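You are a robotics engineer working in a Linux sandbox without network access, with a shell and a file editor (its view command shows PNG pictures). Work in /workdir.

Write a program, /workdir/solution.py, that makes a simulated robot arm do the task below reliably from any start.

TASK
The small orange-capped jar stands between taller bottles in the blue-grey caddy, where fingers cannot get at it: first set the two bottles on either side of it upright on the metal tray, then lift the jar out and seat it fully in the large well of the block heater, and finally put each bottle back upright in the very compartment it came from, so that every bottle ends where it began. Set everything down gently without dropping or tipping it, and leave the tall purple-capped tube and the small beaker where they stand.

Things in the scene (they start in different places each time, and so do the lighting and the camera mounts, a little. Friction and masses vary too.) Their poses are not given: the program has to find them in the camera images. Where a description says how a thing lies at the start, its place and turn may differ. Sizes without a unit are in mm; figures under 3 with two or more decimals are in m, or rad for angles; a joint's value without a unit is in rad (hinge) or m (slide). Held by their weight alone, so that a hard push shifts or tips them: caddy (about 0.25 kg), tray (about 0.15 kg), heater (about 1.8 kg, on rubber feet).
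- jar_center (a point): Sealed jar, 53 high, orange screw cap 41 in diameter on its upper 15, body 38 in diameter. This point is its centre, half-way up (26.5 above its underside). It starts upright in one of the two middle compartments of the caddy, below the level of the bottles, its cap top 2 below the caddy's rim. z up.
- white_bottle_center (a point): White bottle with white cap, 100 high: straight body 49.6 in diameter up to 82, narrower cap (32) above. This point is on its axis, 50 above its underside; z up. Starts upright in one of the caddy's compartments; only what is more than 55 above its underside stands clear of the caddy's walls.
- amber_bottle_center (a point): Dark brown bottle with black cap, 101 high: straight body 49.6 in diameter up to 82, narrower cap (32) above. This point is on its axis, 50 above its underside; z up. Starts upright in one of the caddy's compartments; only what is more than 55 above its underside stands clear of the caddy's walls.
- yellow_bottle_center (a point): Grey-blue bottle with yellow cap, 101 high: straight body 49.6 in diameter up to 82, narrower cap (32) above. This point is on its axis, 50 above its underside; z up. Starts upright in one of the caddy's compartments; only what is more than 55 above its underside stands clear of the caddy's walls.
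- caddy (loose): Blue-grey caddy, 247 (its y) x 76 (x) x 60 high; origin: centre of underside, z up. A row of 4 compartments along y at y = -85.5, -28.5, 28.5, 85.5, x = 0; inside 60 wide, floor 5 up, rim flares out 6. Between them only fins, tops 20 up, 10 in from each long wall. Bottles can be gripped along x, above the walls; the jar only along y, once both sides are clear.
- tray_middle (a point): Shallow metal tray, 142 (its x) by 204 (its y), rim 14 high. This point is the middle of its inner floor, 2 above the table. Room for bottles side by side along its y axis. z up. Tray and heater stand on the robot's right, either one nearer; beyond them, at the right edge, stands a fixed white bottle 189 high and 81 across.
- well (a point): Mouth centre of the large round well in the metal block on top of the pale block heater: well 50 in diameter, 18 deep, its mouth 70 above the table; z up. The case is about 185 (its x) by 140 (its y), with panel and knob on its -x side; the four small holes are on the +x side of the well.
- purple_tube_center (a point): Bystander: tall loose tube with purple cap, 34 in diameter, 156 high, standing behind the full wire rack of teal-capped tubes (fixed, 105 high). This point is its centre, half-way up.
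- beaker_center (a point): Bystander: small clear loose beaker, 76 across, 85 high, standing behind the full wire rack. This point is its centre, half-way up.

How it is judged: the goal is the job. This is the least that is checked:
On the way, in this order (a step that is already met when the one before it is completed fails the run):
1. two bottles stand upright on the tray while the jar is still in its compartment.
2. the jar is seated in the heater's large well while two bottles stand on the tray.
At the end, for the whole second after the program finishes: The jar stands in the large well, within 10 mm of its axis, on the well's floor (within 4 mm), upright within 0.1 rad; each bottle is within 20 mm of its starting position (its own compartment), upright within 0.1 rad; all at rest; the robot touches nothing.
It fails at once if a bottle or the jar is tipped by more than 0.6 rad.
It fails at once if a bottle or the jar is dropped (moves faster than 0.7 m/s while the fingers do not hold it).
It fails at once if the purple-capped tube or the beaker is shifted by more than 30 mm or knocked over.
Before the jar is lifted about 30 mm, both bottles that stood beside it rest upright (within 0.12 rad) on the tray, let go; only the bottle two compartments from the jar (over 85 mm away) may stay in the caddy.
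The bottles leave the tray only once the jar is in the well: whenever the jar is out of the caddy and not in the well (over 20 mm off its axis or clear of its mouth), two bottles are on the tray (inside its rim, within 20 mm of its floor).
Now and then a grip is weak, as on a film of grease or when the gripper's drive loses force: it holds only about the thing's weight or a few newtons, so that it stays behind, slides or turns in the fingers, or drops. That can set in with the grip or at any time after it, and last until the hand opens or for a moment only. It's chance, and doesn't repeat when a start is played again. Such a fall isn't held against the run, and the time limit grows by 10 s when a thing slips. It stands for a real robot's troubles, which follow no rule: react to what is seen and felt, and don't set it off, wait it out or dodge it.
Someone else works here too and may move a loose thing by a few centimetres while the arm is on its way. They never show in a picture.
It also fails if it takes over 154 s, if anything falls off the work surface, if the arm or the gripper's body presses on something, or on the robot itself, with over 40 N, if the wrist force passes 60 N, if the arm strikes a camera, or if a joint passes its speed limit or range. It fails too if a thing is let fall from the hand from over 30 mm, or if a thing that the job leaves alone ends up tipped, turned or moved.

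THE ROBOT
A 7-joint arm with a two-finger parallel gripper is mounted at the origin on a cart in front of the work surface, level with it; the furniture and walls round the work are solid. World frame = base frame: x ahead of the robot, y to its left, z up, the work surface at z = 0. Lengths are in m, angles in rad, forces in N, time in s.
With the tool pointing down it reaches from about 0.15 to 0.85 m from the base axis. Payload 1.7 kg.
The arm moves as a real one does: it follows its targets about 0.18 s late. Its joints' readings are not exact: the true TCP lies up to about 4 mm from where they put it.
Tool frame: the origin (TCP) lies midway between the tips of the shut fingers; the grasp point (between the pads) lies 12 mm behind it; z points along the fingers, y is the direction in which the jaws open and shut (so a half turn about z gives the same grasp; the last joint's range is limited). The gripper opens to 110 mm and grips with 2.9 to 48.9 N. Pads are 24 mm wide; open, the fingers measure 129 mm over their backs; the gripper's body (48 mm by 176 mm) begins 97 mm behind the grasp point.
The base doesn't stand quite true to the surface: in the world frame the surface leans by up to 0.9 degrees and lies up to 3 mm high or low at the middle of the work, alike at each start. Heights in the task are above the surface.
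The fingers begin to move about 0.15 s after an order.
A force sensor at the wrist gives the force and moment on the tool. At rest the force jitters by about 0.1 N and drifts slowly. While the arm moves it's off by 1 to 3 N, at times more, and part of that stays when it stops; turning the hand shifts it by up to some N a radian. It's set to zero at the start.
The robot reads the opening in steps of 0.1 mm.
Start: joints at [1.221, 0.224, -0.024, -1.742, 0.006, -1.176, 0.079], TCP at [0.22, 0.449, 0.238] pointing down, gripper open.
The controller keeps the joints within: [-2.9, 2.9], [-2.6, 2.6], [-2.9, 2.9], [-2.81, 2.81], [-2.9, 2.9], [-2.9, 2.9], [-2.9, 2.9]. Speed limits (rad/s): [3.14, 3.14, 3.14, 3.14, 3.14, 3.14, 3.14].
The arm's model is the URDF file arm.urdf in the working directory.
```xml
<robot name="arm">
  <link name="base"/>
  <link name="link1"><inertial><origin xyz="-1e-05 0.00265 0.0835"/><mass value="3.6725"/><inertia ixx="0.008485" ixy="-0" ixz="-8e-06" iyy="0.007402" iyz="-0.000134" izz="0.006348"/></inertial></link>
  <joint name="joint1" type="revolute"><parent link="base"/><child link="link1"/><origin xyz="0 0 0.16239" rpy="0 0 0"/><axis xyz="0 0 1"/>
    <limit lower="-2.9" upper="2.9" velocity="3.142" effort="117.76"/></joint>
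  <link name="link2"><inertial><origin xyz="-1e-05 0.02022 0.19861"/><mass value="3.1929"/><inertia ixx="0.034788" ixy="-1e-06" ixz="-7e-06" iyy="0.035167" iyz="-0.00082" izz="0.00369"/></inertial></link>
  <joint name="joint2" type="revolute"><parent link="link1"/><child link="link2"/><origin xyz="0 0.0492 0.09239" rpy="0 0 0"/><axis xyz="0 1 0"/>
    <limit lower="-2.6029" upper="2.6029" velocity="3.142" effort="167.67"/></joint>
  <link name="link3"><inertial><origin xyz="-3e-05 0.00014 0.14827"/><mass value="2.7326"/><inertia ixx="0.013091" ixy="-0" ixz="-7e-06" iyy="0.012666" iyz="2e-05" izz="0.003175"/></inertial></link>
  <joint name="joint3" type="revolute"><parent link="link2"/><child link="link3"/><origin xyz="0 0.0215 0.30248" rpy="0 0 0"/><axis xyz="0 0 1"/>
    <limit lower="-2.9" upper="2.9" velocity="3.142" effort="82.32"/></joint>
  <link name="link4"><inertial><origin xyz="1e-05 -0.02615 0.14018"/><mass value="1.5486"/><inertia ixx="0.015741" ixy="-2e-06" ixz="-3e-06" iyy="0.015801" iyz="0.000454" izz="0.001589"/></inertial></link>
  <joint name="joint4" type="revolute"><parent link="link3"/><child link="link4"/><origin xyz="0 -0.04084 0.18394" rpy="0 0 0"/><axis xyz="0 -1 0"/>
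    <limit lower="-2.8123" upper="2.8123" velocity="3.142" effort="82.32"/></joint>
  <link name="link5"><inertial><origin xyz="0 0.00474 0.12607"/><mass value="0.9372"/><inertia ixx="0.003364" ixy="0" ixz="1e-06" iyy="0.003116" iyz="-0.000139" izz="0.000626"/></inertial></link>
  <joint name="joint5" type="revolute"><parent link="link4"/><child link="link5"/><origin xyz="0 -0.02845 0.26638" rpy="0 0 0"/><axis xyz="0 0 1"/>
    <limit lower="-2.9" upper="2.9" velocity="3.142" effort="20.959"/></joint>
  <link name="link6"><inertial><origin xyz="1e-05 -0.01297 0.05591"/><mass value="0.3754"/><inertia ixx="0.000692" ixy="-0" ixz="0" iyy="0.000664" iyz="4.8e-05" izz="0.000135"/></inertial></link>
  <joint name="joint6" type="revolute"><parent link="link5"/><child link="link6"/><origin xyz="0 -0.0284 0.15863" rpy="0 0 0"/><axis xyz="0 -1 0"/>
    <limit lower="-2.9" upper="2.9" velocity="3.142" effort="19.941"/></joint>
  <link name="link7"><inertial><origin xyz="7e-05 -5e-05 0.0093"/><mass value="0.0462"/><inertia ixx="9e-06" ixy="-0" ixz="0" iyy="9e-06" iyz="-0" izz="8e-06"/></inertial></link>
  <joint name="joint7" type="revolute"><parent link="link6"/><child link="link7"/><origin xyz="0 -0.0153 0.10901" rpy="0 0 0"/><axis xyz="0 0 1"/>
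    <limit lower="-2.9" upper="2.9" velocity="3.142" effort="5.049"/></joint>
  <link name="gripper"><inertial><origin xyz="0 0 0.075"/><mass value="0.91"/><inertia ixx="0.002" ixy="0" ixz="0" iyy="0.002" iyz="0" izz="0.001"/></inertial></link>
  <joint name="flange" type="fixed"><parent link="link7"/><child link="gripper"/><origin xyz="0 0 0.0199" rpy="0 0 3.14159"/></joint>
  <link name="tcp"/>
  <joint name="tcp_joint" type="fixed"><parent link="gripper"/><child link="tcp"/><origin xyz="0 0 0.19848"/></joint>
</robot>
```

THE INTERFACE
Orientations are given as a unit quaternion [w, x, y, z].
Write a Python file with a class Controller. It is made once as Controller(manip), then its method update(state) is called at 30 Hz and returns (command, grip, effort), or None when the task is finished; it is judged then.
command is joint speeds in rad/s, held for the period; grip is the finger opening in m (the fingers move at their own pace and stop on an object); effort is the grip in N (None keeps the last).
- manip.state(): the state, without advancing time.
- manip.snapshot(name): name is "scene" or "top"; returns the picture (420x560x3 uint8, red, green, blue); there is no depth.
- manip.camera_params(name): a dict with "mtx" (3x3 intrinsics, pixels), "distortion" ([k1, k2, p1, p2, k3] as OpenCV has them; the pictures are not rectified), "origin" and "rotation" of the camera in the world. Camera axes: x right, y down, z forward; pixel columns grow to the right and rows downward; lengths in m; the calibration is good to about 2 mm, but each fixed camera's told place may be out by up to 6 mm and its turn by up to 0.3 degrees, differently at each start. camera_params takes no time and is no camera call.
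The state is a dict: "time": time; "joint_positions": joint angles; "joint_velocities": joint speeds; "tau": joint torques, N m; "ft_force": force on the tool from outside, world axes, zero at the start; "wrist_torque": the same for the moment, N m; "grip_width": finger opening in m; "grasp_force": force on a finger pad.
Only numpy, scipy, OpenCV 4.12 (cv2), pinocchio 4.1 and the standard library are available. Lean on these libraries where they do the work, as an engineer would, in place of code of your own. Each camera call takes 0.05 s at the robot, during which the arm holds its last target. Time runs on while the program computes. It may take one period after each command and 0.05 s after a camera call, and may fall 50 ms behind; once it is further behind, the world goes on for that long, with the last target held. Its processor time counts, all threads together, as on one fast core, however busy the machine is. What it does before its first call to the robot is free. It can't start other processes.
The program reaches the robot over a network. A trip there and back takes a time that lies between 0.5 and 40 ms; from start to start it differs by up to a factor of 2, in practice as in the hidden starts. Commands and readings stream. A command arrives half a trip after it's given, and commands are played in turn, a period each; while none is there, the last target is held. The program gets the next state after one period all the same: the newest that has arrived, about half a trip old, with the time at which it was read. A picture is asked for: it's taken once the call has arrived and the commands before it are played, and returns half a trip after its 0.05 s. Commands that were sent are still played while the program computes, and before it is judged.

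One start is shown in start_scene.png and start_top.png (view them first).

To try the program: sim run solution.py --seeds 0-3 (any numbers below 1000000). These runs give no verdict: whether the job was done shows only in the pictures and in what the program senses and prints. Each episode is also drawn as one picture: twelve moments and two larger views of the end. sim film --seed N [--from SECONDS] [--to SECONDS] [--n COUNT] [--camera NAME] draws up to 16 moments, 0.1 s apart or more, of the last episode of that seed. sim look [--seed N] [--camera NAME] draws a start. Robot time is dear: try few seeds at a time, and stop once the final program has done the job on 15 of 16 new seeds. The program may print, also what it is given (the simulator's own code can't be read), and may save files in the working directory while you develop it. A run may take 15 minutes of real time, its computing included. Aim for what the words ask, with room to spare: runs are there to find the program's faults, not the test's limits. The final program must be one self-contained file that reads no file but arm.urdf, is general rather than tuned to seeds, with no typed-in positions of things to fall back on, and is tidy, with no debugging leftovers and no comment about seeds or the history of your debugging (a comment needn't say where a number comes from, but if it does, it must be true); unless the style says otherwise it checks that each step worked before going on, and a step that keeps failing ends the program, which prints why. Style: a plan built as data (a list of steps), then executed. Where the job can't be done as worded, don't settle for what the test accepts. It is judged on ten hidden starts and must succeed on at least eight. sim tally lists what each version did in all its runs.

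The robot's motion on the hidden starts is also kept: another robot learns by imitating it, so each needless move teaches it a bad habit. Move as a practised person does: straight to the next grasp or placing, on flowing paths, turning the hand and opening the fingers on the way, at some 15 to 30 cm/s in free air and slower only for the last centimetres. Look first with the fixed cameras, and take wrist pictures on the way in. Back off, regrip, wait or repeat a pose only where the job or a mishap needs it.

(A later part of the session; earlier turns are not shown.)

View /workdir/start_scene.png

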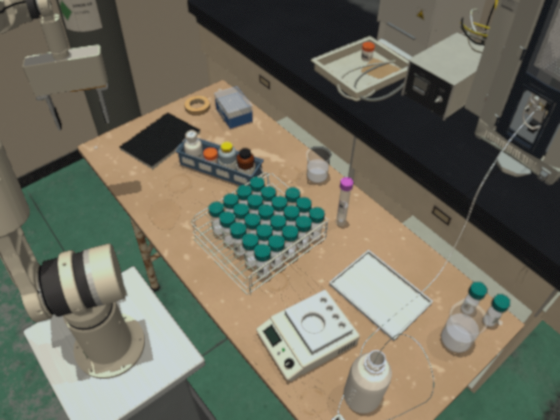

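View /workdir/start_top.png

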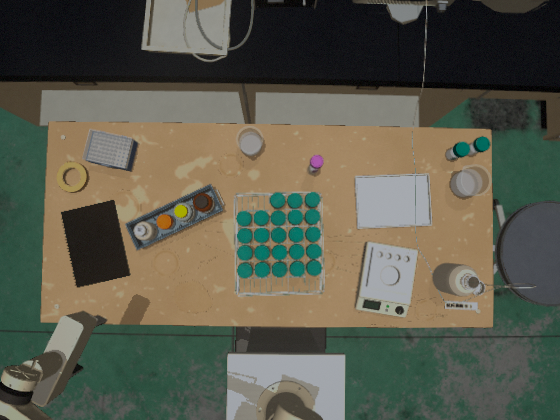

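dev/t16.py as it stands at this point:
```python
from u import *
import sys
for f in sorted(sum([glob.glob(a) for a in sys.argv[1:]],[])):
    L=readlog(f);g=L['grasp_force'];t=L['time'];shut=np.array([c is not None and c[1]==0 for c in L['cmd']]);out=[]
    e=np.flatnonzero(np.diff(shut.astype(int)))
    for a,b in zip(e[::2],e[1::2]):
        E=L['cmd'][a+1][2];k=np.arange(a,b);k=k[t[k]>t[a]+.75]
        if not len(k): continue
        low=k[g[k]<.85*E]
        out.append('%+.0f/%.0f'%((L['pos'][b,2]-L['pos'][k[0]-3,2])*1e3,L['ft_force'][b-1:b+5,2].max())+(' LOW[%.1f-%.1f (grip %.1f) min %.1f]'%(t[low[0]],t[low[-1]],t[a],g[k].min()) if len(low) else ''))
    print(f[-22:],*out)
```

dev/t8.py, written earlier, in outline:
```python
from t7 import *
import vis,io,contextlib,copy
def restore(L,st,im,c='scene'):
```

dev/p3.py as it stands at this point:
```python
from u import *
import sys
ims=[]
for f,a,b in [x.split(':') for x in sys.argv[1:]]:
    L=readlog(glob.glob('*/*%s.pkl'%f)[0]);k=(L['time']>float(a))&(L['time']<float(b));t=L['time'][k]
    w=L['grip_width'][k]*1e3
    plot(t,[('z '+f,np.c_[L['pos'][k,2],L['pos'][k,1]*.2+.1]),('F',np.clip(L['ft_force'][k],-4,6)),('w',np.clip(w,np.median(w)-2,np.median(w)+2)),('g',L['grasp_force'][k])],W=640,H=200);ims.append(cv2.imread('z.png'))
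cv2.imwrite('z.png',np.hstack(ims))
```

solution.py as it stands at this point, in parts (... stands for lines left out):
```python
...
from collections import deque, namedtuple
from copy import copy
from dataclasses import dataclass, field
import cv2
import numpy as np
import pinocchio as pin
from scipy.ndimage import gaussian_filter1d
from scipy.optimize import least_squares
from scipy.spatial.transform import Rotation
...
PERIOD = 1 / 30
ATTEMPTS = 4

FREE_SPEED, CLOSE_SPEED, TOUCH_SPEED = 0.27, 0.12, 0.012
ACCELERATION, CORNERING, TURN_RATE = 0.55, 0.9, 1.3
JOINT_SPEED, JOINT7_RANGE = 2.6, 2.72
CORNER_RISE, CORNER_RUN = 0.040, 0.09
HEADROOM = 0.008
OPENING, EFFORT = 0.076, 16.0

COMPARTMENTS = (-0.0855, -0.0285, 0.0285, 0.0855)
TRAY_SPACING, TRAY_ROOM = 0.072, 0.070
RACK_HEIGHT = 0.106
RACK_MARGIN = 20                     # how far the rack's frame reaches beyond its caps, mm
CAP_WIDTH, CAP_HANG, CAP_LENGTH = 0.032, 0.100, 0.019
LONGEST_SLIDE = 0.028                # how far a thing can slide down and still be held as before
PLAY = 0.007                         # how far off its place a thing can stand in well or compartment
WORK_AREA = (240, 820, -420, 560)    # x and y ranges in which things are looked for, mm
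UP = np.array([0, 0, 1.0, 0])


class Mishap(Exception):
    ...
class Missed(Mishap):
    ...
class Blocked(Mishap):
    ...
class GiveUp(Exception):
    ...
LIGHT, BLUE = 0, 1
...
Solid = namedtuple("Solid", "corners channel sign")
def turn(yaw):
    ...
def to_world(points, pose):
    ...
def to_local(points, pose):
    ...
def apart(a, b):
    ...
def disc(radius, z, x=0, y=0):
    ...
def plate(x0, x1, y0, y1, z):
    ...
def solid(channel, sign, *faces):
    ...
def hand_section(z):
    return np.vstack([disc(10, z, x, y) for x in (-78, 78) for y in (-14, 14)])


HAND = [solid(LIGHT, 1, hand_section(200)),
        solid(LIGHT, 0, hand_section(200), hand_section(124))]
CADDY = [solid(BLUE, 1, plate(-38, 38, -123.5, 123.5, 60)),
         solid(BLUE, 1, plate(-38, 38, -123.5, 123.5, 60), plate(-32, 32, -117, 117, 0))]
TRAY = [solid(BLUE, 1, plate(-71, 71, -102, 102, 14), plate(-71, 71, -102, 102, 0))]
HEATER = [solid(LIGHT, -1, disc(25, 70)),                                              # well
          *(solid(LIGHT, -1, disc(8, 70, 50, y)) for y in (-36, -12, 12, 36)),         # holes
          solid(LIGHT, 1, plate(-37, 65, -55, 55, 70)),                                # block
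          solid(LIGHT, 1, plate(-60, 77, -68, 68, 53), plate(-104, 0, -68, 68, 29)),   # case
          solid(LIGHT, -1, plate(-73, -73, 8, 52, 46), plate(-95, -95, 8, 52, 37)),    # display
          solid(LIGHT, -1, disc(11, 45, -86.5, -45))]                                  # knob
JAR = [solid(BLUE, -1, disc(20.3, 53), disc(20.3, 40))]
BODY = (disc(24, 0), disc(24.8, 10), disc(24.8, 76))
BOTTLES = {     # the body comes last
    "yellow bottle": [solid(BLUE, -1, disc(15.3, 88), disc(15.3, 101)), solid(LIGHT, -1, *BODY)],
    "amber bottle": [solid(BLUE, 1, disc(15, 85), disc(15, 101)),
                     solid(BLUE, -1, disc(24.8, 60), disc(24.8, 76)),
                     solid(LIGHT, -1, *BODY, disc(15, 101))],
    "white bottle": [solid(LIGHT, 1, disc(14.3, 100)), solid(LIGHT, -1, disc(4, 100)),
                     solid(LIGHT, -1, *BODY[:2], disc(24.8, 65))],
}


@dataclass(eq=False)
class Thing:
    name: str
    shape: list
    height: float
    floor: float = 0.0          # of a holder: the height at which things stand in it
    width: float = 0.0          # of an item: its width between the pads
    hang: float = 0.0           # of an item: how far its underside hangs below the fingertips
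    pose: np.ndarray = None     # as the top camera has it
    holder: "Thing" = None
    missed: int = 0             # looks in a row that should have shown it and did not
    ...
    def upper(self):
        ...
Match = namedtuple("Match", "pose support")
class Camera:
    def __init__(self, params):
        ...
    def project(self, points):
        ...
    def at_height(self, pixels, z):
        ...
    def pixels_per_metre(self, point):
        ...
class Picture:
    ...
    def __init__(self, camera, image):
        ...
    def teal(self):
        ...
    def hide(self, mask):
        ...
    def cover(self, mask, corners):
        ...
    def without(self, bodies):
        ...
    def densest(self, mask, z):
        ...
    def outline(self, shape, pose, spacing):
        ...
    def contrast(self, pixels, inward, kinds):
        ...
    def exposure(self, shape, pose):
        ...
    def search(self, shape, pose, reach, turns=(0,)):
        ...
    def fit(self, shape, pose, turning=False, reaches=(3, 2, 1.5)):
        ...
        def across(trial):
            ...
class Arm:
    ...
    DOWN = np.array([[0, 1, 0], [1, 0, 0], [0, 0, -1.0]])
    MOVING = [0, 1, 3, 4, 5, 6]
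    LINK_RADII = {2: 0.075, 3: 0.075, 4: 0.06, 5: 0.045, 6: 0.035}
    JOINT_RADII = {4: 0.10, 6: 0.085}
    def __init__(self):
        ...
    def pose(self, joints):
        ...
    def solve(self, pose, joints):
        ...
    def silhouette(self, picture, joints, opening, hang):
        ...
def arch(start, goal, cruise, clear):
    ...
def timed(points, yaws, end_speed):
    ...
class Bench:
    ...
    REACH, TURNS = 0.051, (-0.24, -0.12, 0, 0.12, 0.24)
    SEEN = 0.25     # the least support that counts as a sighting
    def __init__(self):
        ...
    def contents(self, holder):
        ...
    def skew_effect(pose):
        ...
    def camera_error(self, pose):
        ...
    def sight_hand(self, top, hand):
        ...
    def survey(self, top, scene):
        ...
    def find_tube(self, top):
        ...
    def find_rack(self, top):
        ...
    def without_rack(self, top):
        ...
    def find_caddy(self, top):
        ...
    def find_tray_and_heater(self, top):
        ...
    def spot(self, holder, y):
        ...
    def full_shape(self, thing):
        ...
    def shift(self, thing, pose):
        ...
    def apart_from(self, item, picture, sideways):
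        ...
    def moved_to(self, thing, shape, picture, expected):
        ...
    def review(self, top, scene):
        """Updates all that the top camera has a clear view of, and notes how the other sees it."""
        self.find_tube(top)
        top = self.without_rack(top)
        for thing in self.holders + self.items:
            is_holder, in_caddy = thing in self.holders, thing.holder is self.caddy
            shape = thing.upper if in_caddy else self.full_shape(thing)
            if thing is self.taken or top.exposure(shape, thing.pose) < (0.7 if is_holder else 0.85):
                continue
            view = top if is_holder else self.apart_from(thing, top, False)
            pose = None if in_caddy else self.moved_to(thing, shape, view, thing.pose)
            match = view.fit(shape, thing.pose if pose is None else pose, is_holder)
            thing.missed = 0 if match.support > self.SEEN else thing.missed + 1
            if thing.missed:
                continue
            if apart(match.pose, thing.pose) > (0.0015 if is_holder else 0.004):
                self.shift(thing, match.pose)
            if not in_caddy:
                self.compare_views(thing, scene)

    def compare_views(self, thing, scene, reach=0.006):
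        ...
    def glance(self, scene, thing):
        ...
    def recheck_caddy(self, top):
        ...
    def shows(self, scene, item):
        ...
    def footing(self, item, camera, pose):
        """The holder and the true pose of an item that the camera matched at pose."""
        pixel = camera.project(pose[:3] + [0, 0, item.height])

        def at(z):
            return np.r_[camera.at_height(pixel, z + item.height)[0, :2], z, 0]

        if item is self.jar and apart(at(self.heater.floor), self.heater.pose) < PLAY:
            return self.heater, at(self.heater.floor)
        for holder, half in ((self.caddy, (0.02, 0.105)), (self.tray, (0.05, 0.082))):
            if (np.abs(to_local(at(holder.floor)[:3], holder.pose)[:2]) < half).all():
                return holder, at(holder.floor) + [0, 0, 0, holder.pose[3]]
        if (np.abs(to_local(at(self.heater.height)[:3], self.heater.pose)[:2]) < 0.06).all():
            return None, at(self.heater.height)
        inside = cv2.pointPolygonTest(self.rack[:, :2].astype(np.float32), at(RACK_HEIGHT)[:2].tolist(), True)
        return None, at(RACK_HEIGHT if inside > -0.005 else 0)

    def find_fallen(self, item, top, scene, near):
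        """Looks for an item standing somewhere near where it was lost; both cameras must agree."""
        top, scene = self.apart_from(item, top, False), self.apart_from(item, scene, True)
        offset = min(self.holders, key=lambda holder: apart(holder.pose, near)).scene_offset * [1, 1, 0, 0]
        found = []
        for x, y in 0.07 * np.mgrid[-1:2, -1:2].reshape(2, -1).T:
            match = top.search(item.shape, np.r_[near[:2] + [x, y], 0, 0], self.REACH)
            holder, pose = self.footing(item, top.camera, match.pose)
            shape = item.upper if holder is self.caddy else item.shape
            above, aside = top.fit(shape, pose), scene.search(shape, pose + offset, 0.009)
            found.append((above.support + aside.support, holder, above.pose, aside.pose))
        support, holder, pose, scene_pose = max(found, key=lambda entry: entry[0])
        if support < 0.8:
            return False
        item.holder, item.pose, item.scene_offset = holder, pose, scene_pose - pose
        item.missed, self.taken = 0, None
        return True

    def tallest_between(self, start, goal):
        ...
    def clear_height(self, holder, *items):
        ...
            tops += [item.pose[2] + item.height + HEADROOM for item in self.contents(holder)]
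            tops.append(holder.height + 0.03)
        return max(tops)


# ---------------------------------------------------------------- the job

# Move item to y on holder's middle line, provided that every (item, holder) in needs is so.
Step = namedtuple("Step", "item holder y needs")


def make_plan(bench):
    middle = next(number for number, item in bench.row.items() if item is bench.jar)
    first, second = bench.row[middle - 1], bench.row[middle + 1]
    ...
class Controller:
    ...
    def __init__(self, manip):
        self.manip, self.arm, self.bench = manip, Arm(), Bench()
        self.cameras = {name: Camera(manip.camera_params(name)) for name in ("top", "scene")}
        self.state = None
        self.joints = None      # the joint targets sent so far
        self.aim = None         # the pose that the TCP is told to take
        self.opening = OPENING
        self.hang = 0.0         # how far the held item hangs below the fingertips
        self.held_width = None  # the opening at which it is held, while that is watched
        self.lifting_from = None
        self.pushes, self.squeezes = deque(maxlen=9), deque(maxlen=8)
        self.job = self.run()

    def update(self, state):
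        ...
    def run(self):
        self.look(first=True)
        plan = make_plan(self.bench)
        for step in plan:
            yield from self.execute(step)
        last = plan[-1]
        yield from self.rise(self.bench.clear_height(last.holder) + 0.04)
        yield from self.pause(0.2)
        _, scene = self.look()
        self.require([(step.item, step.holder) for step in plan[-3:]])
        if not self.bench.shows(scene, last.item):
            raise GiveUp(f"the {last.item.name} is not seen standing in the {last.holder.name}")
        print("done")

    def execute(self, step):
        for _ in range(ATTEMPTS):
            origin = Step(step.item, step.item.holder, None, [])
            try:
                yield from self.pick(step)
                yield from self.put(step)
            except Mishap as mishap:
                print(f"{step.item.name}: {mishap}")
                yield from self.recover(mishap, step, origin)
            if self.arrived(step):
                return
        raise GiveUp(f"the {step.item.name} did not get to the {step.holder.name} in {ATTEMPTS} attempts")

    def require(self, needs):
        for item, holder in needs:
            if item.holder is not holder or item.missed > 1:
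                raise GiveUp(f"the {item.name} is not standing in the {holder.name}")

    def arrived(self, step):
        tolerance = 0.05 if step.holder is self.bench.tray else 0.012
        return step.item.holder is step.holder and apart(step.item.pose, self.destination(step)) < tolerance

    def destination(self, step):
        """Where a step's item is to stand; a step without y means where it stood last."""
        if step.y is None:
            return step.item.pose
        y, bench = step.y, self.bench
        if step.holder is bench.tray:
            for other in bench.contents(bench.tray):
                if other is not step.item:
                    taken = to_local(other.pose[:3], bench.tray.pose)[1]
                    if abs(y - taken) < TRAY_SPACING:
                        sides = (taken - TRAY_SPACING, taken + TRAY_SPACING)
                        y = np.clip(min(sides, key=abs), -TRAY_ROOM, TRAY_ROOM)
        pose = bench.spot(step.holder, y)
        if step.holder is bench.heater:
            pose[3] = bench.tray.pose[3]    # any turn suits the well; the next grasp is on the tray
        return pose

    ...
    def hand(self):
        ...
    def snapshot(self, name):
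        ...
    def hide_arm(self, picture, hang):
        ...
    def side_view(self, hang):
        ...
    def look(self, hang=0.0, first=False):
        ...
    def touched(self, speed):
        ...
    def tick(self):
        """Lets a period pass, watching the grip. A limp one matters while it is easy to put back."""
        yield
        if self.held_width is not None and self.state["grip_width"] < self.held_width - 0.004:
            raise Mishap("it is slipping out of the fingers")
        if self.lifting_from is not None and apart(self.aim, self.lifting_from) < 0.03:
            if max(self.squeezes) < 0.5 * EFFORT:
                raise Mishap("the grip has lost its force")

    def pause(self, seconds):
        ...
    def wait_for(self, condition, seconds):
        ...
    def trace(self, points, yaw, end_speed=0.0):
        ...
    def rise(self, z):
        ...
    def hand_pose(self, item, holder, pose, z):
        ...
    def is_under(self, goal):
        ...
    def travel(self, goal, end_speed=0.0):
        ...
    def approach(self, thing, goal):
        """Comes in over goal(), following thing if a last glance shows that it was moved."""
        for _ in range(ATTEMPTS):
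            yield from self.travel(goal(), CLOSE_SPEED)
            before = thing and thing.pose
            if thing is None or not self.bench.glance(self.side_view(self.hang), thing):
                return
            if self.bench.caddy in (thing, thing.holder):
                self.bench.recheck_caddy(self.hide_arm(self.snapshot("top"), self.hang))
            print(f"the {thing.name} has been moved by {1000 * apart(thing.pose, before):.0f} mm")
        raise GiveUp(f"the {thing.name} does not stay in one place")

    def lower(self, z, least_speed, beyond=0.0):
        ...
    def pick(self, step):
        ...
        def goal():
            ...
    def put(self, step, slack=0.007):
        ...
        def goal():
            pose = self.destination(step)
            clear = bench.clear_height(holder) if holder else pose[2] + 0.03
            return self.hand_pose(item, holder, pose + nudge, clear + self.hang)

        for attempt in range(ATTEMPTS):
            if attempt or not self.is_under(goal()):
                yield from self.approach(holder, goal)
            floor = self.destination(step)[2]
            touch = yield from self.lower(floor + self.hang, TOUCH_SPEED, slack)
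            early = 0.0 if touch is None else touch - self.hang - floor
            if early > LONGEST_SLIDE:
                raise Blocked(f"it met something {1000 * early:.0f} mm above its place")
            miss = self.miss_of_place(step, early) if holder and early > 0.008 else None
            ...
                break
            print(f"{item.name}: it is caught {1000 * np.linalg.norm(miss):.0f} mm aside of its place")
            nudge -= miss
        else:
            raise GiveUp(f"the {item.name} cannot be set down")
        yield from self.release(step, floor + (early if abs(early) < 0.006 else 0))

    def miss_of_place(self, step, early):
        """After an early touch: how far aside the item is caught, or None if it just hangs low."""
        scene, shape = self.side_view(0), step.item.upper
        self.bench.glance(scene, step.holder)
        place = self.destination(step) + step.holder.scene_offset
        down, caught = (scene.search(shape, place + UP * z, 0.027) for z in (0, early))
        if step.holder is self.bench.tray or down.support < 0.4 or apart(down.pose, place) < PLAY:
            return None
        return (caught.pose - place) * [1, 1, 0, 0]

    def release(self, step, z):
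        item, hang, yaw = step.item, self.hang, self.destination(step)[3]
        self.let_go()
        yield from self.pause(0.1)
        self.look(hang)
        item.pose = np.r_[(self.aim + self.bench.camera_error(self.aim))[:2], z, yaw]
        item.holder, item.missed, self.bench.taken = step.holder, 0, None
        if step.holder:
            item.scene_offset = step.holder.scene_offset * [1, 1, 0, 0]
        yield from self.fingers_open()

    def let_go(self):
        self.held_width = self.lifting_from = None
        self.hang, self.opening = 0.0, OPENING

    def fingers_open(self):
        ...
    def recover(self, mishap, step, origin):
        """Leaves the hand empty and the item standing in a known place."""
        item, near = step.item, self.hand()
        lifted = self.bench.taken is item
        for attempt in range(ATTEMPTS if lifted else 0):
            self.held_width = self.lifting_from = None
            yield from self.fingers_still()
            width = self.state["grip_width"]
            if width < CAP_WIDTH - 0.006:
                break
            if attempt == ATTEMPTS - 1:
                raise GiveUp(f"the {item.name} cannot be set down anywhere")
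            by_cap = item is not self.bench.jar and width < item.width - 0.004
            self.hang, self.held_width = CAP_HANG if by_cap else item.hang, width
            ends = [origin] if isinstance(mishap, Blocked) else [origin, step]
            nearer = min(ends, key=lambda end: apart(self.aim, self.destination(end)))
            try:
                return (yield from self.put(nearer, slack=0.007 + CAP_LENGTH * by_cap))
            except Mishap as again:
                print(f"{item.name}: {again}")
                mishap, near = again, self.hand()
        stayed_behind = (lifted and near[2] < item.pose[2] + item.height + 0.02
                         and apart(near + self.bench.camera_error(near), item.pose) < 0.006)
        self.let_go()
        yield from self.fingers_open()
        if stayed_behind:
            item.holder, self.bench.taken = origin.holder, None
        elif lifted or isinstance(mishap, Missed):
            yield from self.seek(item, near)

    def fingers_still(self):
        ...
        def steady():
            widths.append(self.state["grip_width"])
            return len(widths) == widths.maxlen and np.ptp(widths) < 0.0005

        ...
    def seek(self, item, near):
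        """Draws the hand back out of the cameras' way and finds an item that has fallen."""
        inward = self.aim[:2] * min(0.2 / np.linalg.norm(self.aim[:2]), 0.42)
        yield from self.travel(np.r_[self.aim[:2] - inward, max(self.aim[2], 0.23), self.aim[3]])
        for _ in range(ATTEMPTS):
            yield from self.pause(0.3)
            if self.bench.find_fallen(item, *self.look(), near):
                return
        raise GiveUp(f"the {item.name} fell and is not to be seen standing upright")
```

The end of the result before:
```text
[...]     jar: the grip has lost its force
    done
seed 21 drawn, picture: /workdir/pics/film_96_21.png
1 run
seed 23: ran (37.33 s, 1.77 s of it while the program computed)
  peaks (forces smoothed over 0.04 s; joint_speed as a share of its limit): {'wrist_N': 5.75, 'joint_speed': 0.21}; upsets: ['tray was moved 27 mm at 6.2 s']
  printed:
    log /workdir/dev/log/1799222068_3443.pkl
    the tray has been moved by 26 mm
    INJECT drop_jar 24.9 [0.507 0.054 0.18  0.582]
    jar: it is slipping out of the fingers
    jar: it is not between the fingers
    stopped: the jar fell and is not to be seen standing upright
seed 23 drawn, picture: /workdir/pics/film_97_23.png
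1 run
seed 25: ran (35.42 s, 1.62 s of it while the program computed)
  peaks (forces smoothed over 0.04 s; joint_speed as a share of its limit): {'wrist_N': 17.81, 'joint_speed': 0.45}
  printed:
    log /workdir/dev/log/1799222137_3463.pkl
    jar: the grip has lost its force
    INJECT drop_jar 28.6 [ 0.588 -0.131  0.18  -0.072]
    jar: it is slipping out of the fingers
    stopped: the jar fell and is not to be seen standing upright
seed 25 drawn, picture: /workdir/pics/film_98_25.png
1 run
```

```bash
cd /workdir/dev; python3 t16.py 'log/*'; cat > t18.py <<'E'
from t8 import *
ims=[]
for f in logs()[int(sys.argv[1]):]:
    L=readlog(f);P=[p for p in L['pics'] if 'seek' in p[2]['stack']]
    for c,i,st,im in (P[:2]+P[-2:] if P else []):
        C,b,T=restore(L,st,im,c);u,v=C.cameras[c].project([.53,-.05,.05])[0]
        ims.append(cv2.resize(cv2.getRectSubPix(im,(190,160),(u,v)),None,fx=2.5,fy=2.5,interpolation=cv2.INTER_CUBIC)[...,::-1]);print(c,st['time'],st['bench']['jar'])
vis.montage(ims,4,'dev/z.png')
E
python3 t18.py 0; python3 p3.py 3403:2.5:15 3423:21.5:34 3463:22:30; cp z.png z2.png; python3 t18.py 0 >/dev/null
```

View /workdir/dev/z.png

View /workdir/dev/z2.png

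```text
og/1799221887_3403.pkl -1/37 -1/16 +49/21 +3/29 +2/13
og/1799221984_3423.pkl -63/18 -2/14 +21/-1 +67/30 +2/8 +2/11
og/1799222068_3443.pkl -0/6 -0/5 +149/-0 -0/0 LOW[31.1-31.1 (grip 30.3) min 0.0]
og/1799222137_3463.pkl -2/14 -2/18 +51/0 LOW[23.6-24.0 (grip 22.8) min 0.0] +151/0
scene 26.2 (array([ 0.5,  0.3,  0. , -0.4]), None, array([0., 0., 0., 0.]), 0)
top 26.275 (array([ 0.5,  0.3,  0. , -0.4]), None, array([0., 0., 0., 0.]), 0)
scene 26.2 (array([ 0.5,  0.3,  0. , -0.4]), None, array([0., 0., 0., 0.]), 0)
top 26.275 (array([ 0.5,  0.3,  0. , -0.4]), None, array([0., 0., 0., 0.]), 0)
scene 28.325 (array([ 0.6,  0.3,  0. , -0.5]), None, array([0., 0., 0., 0.]), 0)
top 28.4 (array([ 0.6,  0.3,  0. , -0.5]), None, array([0., 0., 0., 0.]), 0)
scene 35.7667 (array([ 0.4, -0. ,  0.1,  0. ]), None, array([-0.,  0.,  0.,  0.]), 0)
top 35.8333 (array([ 0.4, -0. ,  0.1,  0. ]), None, array([-0.,  0.,  0.,  0.]), 0)
scene 32.1583 (array([0.5, 0.3, 0. , 0.4]), None, array([0., 0., 0., 0.]), 0)
top 32.225 (array([0.5, 0.3, 0. , 0.4]), None, array([0., 0., 0., 0.]), 0)
scene 33.9 (array([0.5, 0.3, 0. , 0.4]), None, array([0., 0., 0., 0.]), 0)
top 33.975 (array([0.5, 0.3, 0. , 0.4]), None, array([0., 0., 0., 0.]), 0)
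```

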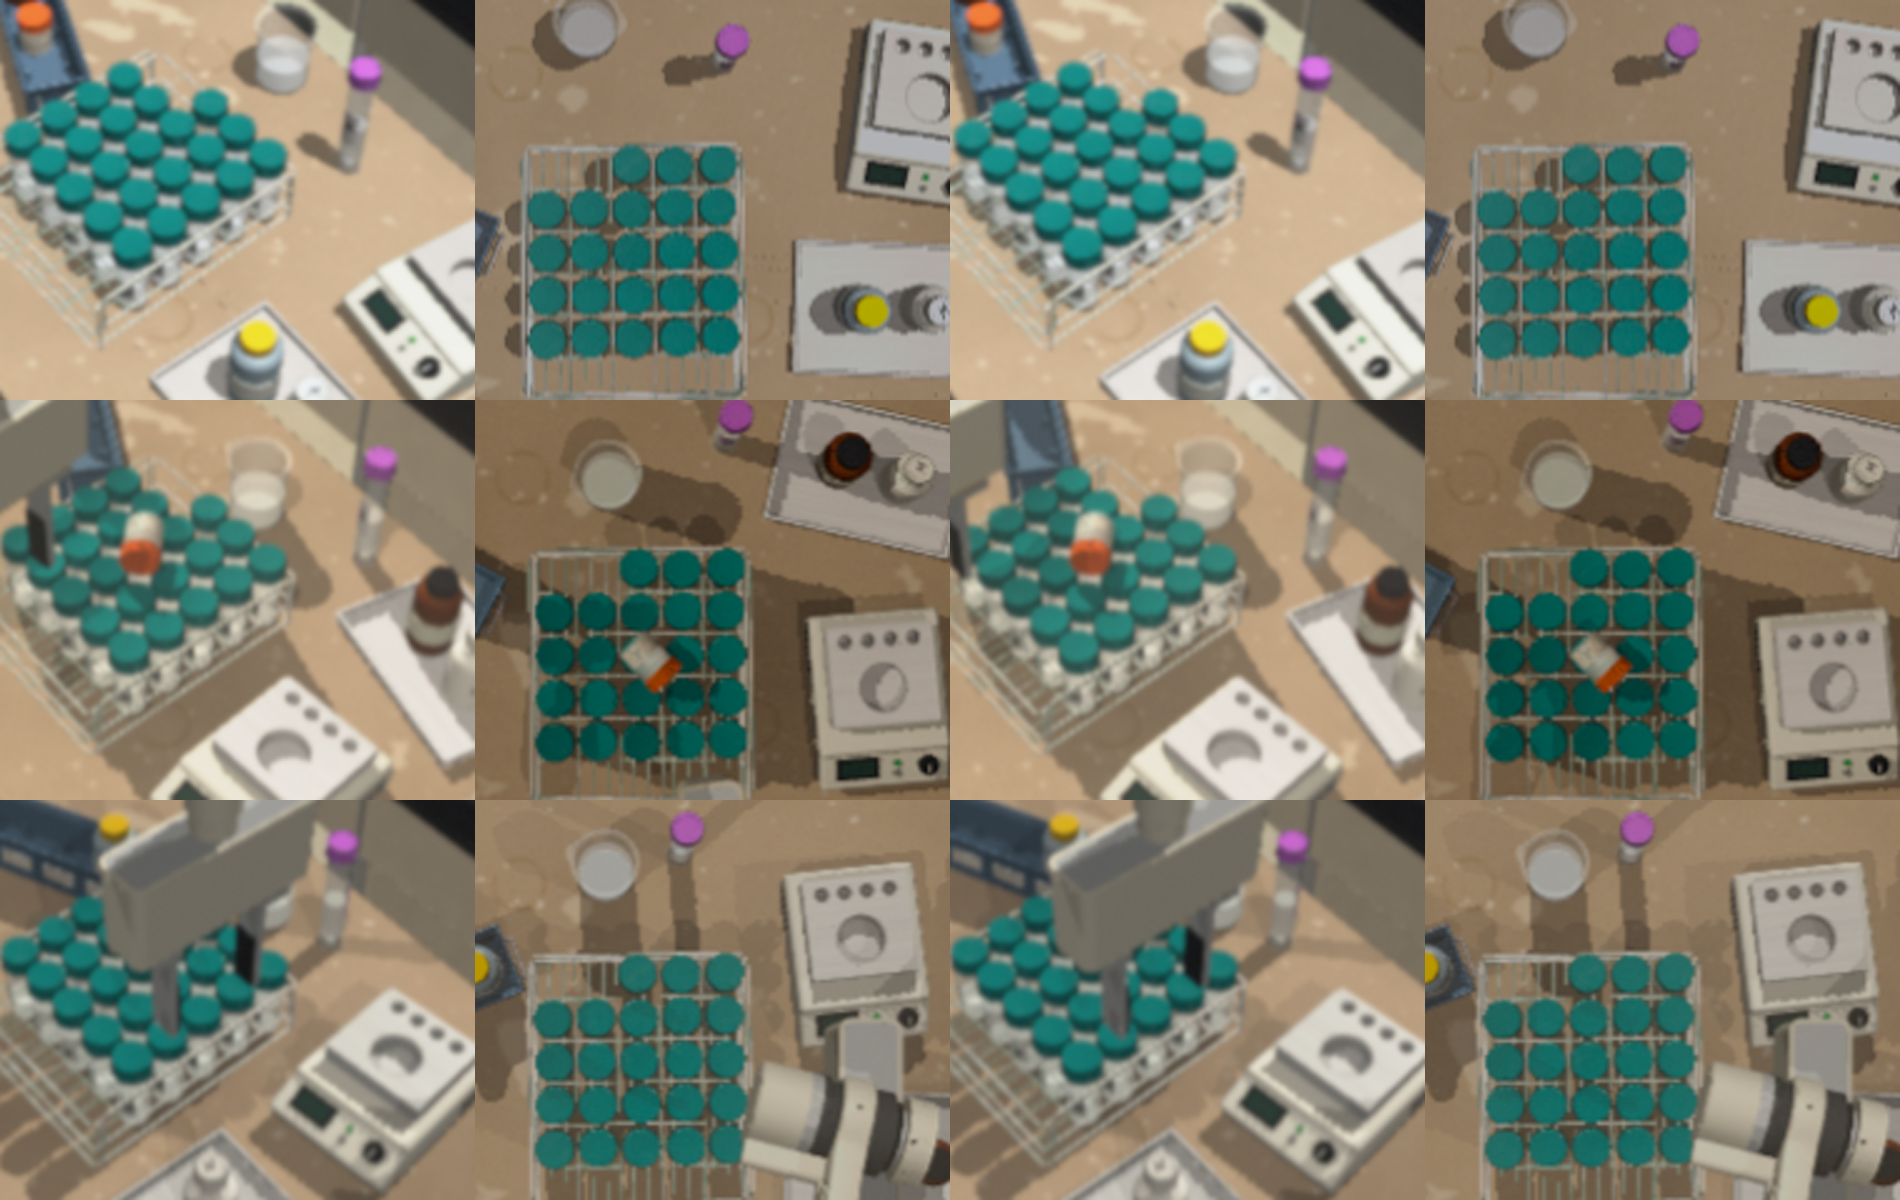

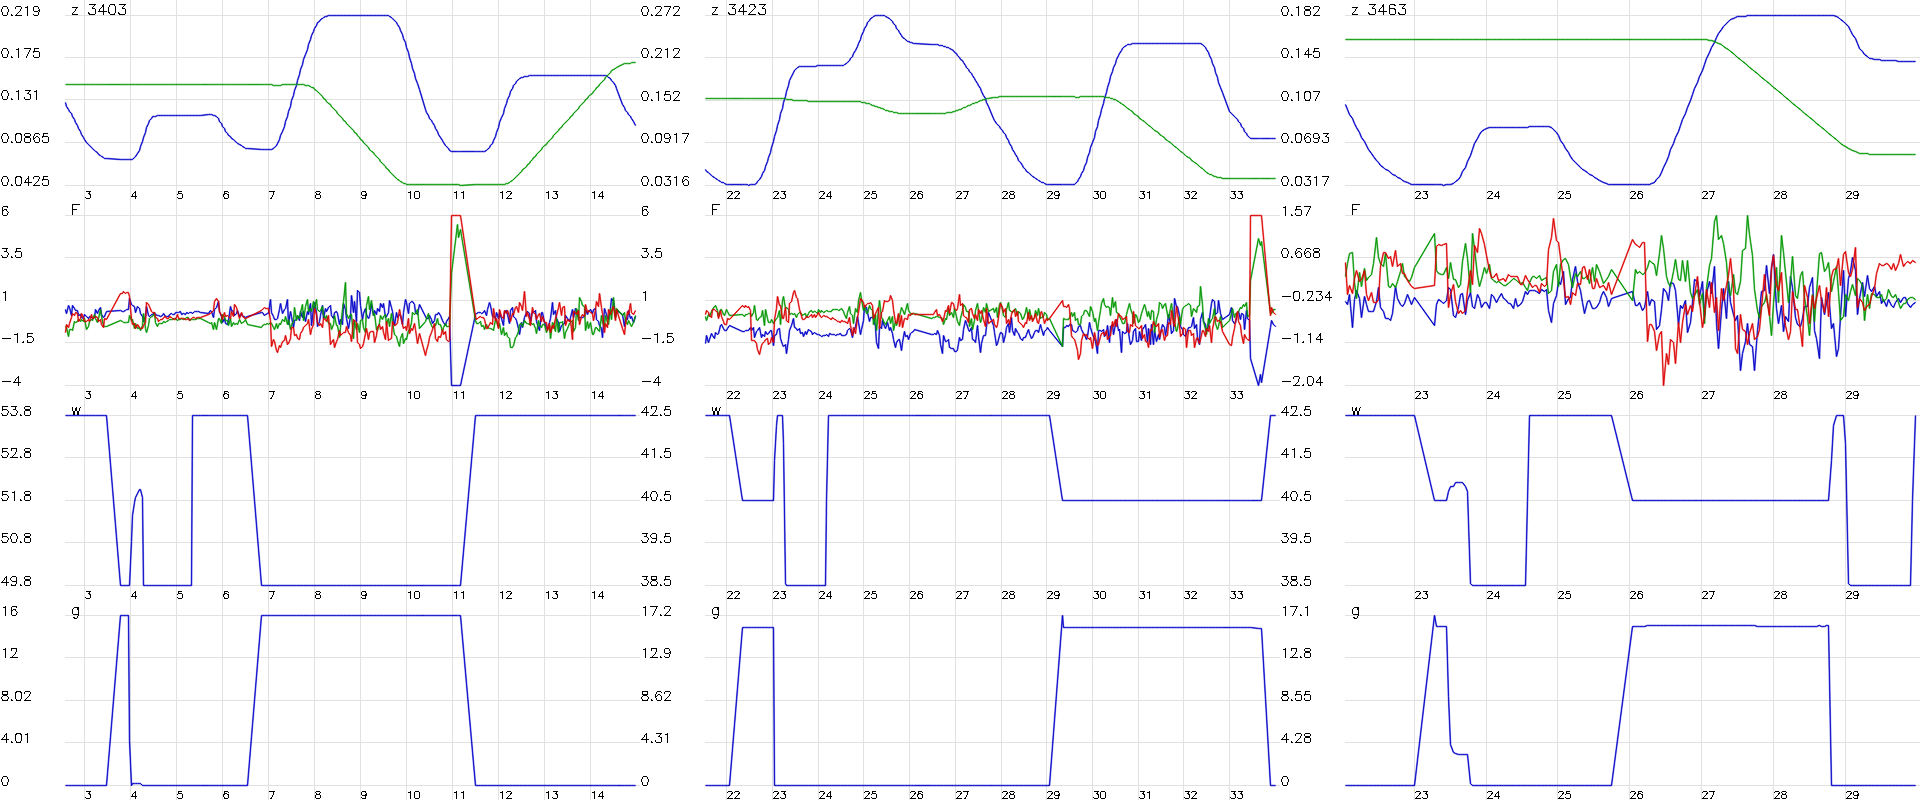

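```bash
cd /workdir; python3 -c "
import cv2,numpy as np
cv2.imwrite('dev/z.png',np.vstack([cv2.imread('pics/film_%s.png'%n)[675:] for n in ('96_21','98_25','95_22')]))"
```

View /workdir/dev/z.png

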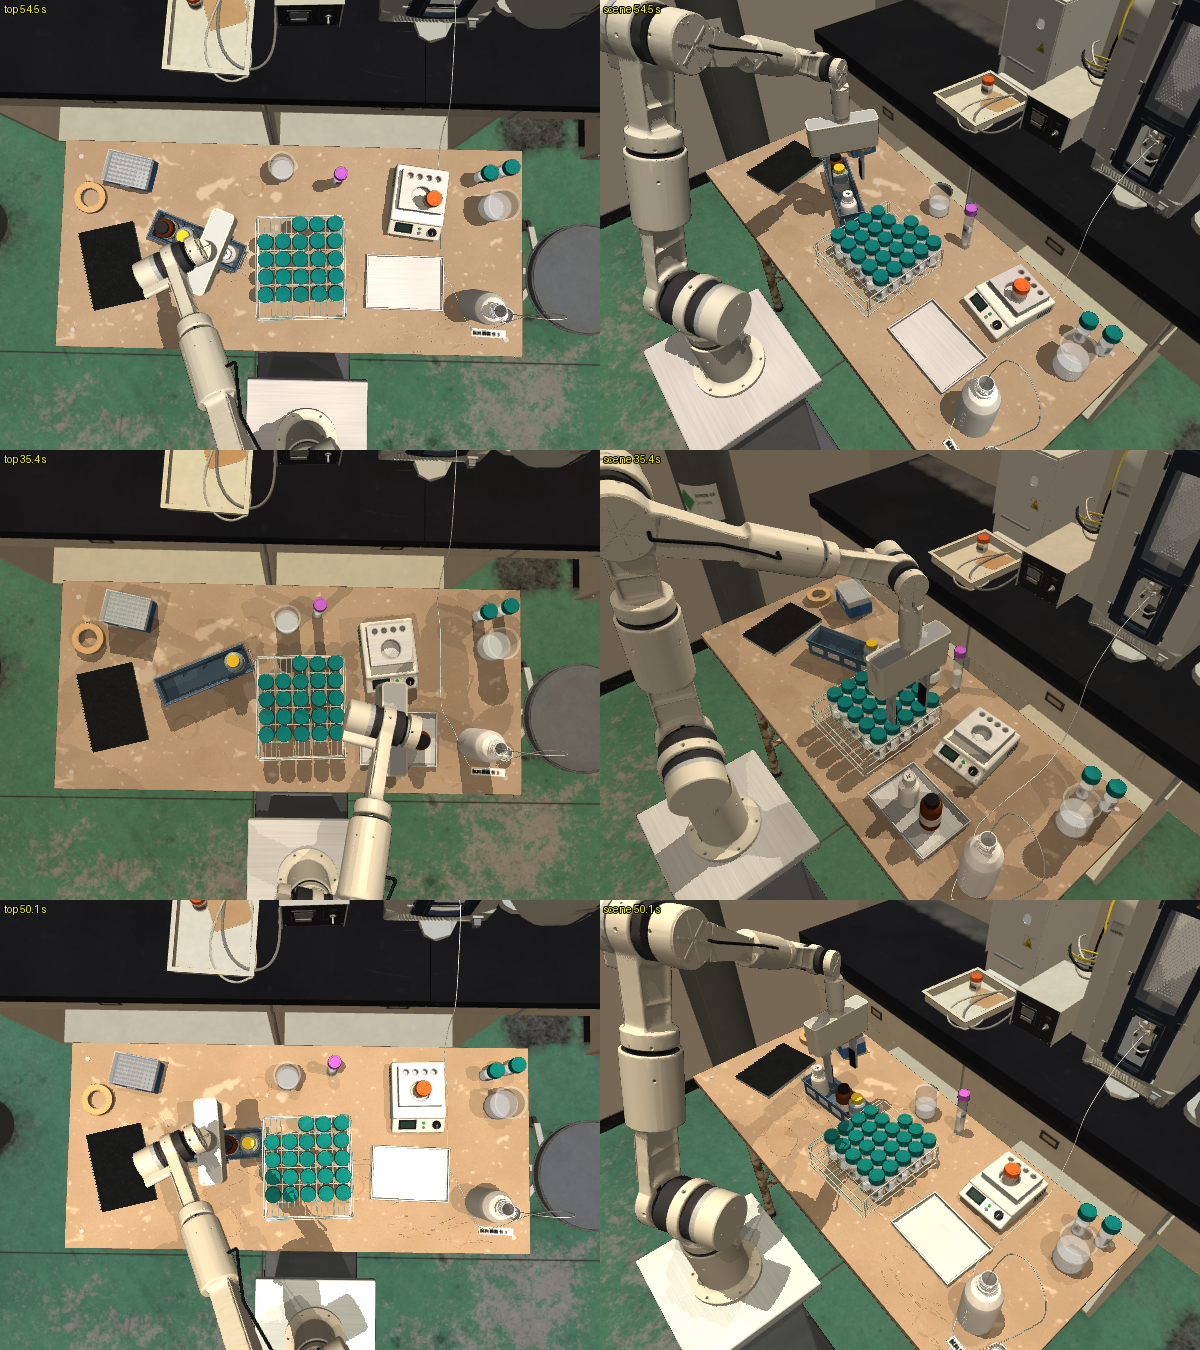

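```bash
cd /workdir; python3 - <<'E'
s=open('solution.py').read()
def rep(a,b):
    global s
    assert s.count(a)==1,(s.count(a),a); s=s.replace(a,b)
def block(a,b,new):
    global s
    i=s.index(a);j=s.index(b,i) if b else len(s); s=s[:i]+new+s[j:]
block("    def miss_of_place(","    def release(",'''    def miss_of_place(self, step, early):
        """After an early touch: how far aside the item is caught, or None if it just hangs low."""
        scene, shape, offset = self.snapshot("scene"), step.item.upper, step.holder.scene_offset
        hand = self.hand() + self.bench.camera_error(self.aim) + offset * [1, 1, 0, 0]
        underside = scene.search(HAND, hand, 0.018).pose - UP * self.hang
        caught, slid = (scene.search(shape, underside - UP * drop, 0.018) for drop in (0, early))
        if caught.support < 0.4 or apart(slid.pose, underside) < apart(caught.pose, underside):
            return None
        self.bench.glance(self.hide_arm(scene, self.hang), step.holder)
        return (caught.pose - self.destination(step) - offset) * [1, 1, 0, 0]

''')
rep("if holder and early > 0.008 else None","if holder and early > 0.010 else None")
rep('''            touch = yield from self.lower(floor + self.hang, TOUCH_SPEED, slack)
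''','''            caution = 0.018 * self.faltered
            touch = yield from self.lower(floor + self.hang + caution, TOUCH_SPEED, slack + caution)
''')
rep('''        if self.lifting_from is not None and apart(self.aim, self.lifting_from) < 0.03:
            if max(self.squeezes) < 0.5 * EFFORT:
                raise Mishap("the grip has lost its force")
''','''        if self.lifting_from is not None and self.squeezes[-1] < 0.7 * EFFORT:
            self.faltered = True
            if max(self.squeezes) < 0.5 * EFFORT and apart(self.aim, self.lifting_from) < 0.03:
                raise Mishap("the grip has lost its force")
''')
rep("        self.lifting_from = None\n        self.pushes","        self.lifting_from = None\n        self.faltered = False   # the grip has dipped, so the item may hang lower\n        self.pushes")
rep("self.hang, self.opening = 0.0, OPENING","self.hang, self.faltered, self.opening = 0.0, False, OPENING")
rep("            return len(widths) == widths.maxlen and np.ptp(widths) < 0.0005","            return widths[-1] < EMPTY or (len(widths) == widths.maxlen and np.ptp(widths) < 0.0005)")
rep("if width < CAP_WIDTH - 0.006:","if width < EMPTY:")
rep("CAP_WIDTH, CAP_HANG, CAP_LENGTH = 0.032, 0.100, 0.019","CAP_HANG, CAP_LENGTH = 0.100, 0.019  # for a bottle that is held by its cap")
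rep("OPENING, EFFORT = 0.076, 16.0","OPENING, EFFORT = 0.076, 16.0\nEMPTY = 0.026                        # below this opening there is nothing in the hand")
block('''        """Draws the hand back''',"        for _ in range(ATTEMPTS):\n            yield from self.pause(0.3)",'''        """Swings the arm to the left, out of the cameras' way, and finds where an item stands."""
        bearing = np.arctan2(self.aim[1], self.aim[0])
        aside = min(bearing + 0.7, 1.2)
        height = max(self.aim[2], self.bench.tube.height + 0.03)
        yield from self.travel(np.array([0.4 * np.cos(aside), 0.4 * np.sin(aside), height,
                                         self.aim[3] + aside - bearing]))
''')
rep("0.07 * np.mgrid[-1:2, -1:2]","0.07 * np.mgrid[-2:3, -2:3]")
block("            found.append((above.support","        item.holder, item.pose, item.scene_offset =",'''            if above.support > 0.75 * item.support and aside.support > 0.35:
                found.append((above.support + aside.support, holder, above.pose, aside.pose))
        if not found:
            return False
        _, holder, pose, scene_pose = max(found, key=lambda entry: entry[0])
''')
rep("    missed: int = 0 ","    support: float = 0.0        # how well it matched at the last sighting from above\n    missed: int = 0 ")
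rep("""            if thing.missed:
                continue
""","""            if thing.missed:
                continue
            thing.support = match.support
""")
block("# Move item to y","class Controller",'''# Move item to y on holder's middle line, provided that the results of the steps in needs still stand.
Step = namedtuple("Step", "item holder y needs", defaults=[()])


def make_plan(bench):
    middle = next(number for number, item in bench.row.items() if item is bench.jar)
    right, left = middle - 1, middle + 1
    clear = [Step(bench.row[right], bench.tray, -TRAY_SPACING / 2),
             Step(bench.row[left], bench.tray, TRAY_SPACING / 2)]
    seat = Step(bench.jar, bench.heater, 0, needs=clear)
    restore = [Step(bench.row[number], bench.caddy, COMPARTMENTS[number], needs=[seat]) for number in (left, right)]
    return [*clear, seat, *restore]


''')
rep("Step(step.item, step.item.holder, None, [])","Step(step.item, step.item.holder, None)")
rep("self.require([(step.item, step.holder) for step in plan[-3:]])","self.require({step.item: step for step in plan}.values())")
block("    def require(","    def destination(",'''    def require(self, steps):
        for step in steps:
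            if not self.arrived(step) or step.item.missed > 1:
                raise GiveUp(f"the {step.item.name} is not standing in its place in the {step.holder.name}")

    def arrived(self, step):
        if step.item.holder is not step.holder:
            return False
        if step.holder is self.bench.tray:
            return (np.abs(to_local(step.item.pose[:3], step.holder.pose)[:2]) < TRAY_FLOOR).all()
        return apart(step.item.pose, self.destination(step)) < 0.010

''')
rep("(self.tray, (0.05, 0.082))","(self.tray, TRAY_FLOOR)")
rep("TRAY_SPACING, TRAY_ROOM = 0.072, 0.070","TRAY_SPACING, TRAY_ROOM = 0.072, 0.070\nTRAY_FLOOR = (0.050, 0.082)          # how far from the tray's middle a thing can stand inside the rim")
open('solution.py','w').write(s)
E
cd dev; cat > t19.py <<'E'
from t8 import *
import glob
for f in logs():
    L=readlog(f);P=L['pics']
    for k,(c,i,st,im) in enumerate(P):
        if 'miss_of_place' in st['stack']:
            C,b,T=restore(L,st,im);C.state=st;C.aim=L['aim'][i];it=b.taken;C.hang=it.hang
            h=min(b.holders,key=lambda h:apart(h.pose,C.aim));y=to_local(C.aim[:3],h.pose)[1] if h is not b.heater else 0
            early=C.hand()[2]-it.hang-h.floor;r=C.miss_of_place(Step(it,h,y),early);print(f[-8:],it.name,h.name,'%.0f'%(early*1e3),None if r is None else r*1e3)
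        if 'seek' in st['stack'] and c=='top':
            C,b,T=restore(L,st,im,'top');C.manip.im['scene']=P[k-1][3];C.state=st;b.jar.support=.95;t=time.process_time()
            top,sc=C.look();r=b.find_fallen(b.jar,top,sc,np.r_[.5,.25 if '3423' in f else 0,0,0]);print(f[-8:],'seek',r,b.jar.pose*1e3,b.jar.holder and b.jar.holder.name,'%.2f'%(time.process_time()-t))
E
OMP_NUM_THREADS=1 python3 t19.py
```

```text
3403.pkl amber bottle tray 13 None
3403.pkl jar heater 15 None
3403.pkl white bottle caddy 12 None
3423.pkl seek True [ 510.   295.7    5.  -366.7] caddy 0.32
3423.pkl jar heater 20 [-11.1 -14.2   0.    0. ]
3443.pkl seek False [ 555.2  267.7    5.  -460.9] None 0.29
3443.pkl seek False [439.3 -37.5 106.    0. ] None 0.28
3443.pkl seek False [439.3 -37.5 106.    0. ] None 0.30
3443.pkl seek False [439.3 -37.5 106.    0. ] None 0.30
3443.pkl seek False [439.3 -37.5 106.    0. ] None 0.31
3463.pkl seek False [509.6 300.3   5.  407.6] None 0.27
3463.pkl seek False [509.6 300.3   5.  407.6] None 0.26
3463.pkl seek False [509.6 300.3   5.  407.6] None 0.29
3463.pkl seek False [509.6 300.3   5.  407.6] None 0.26
```

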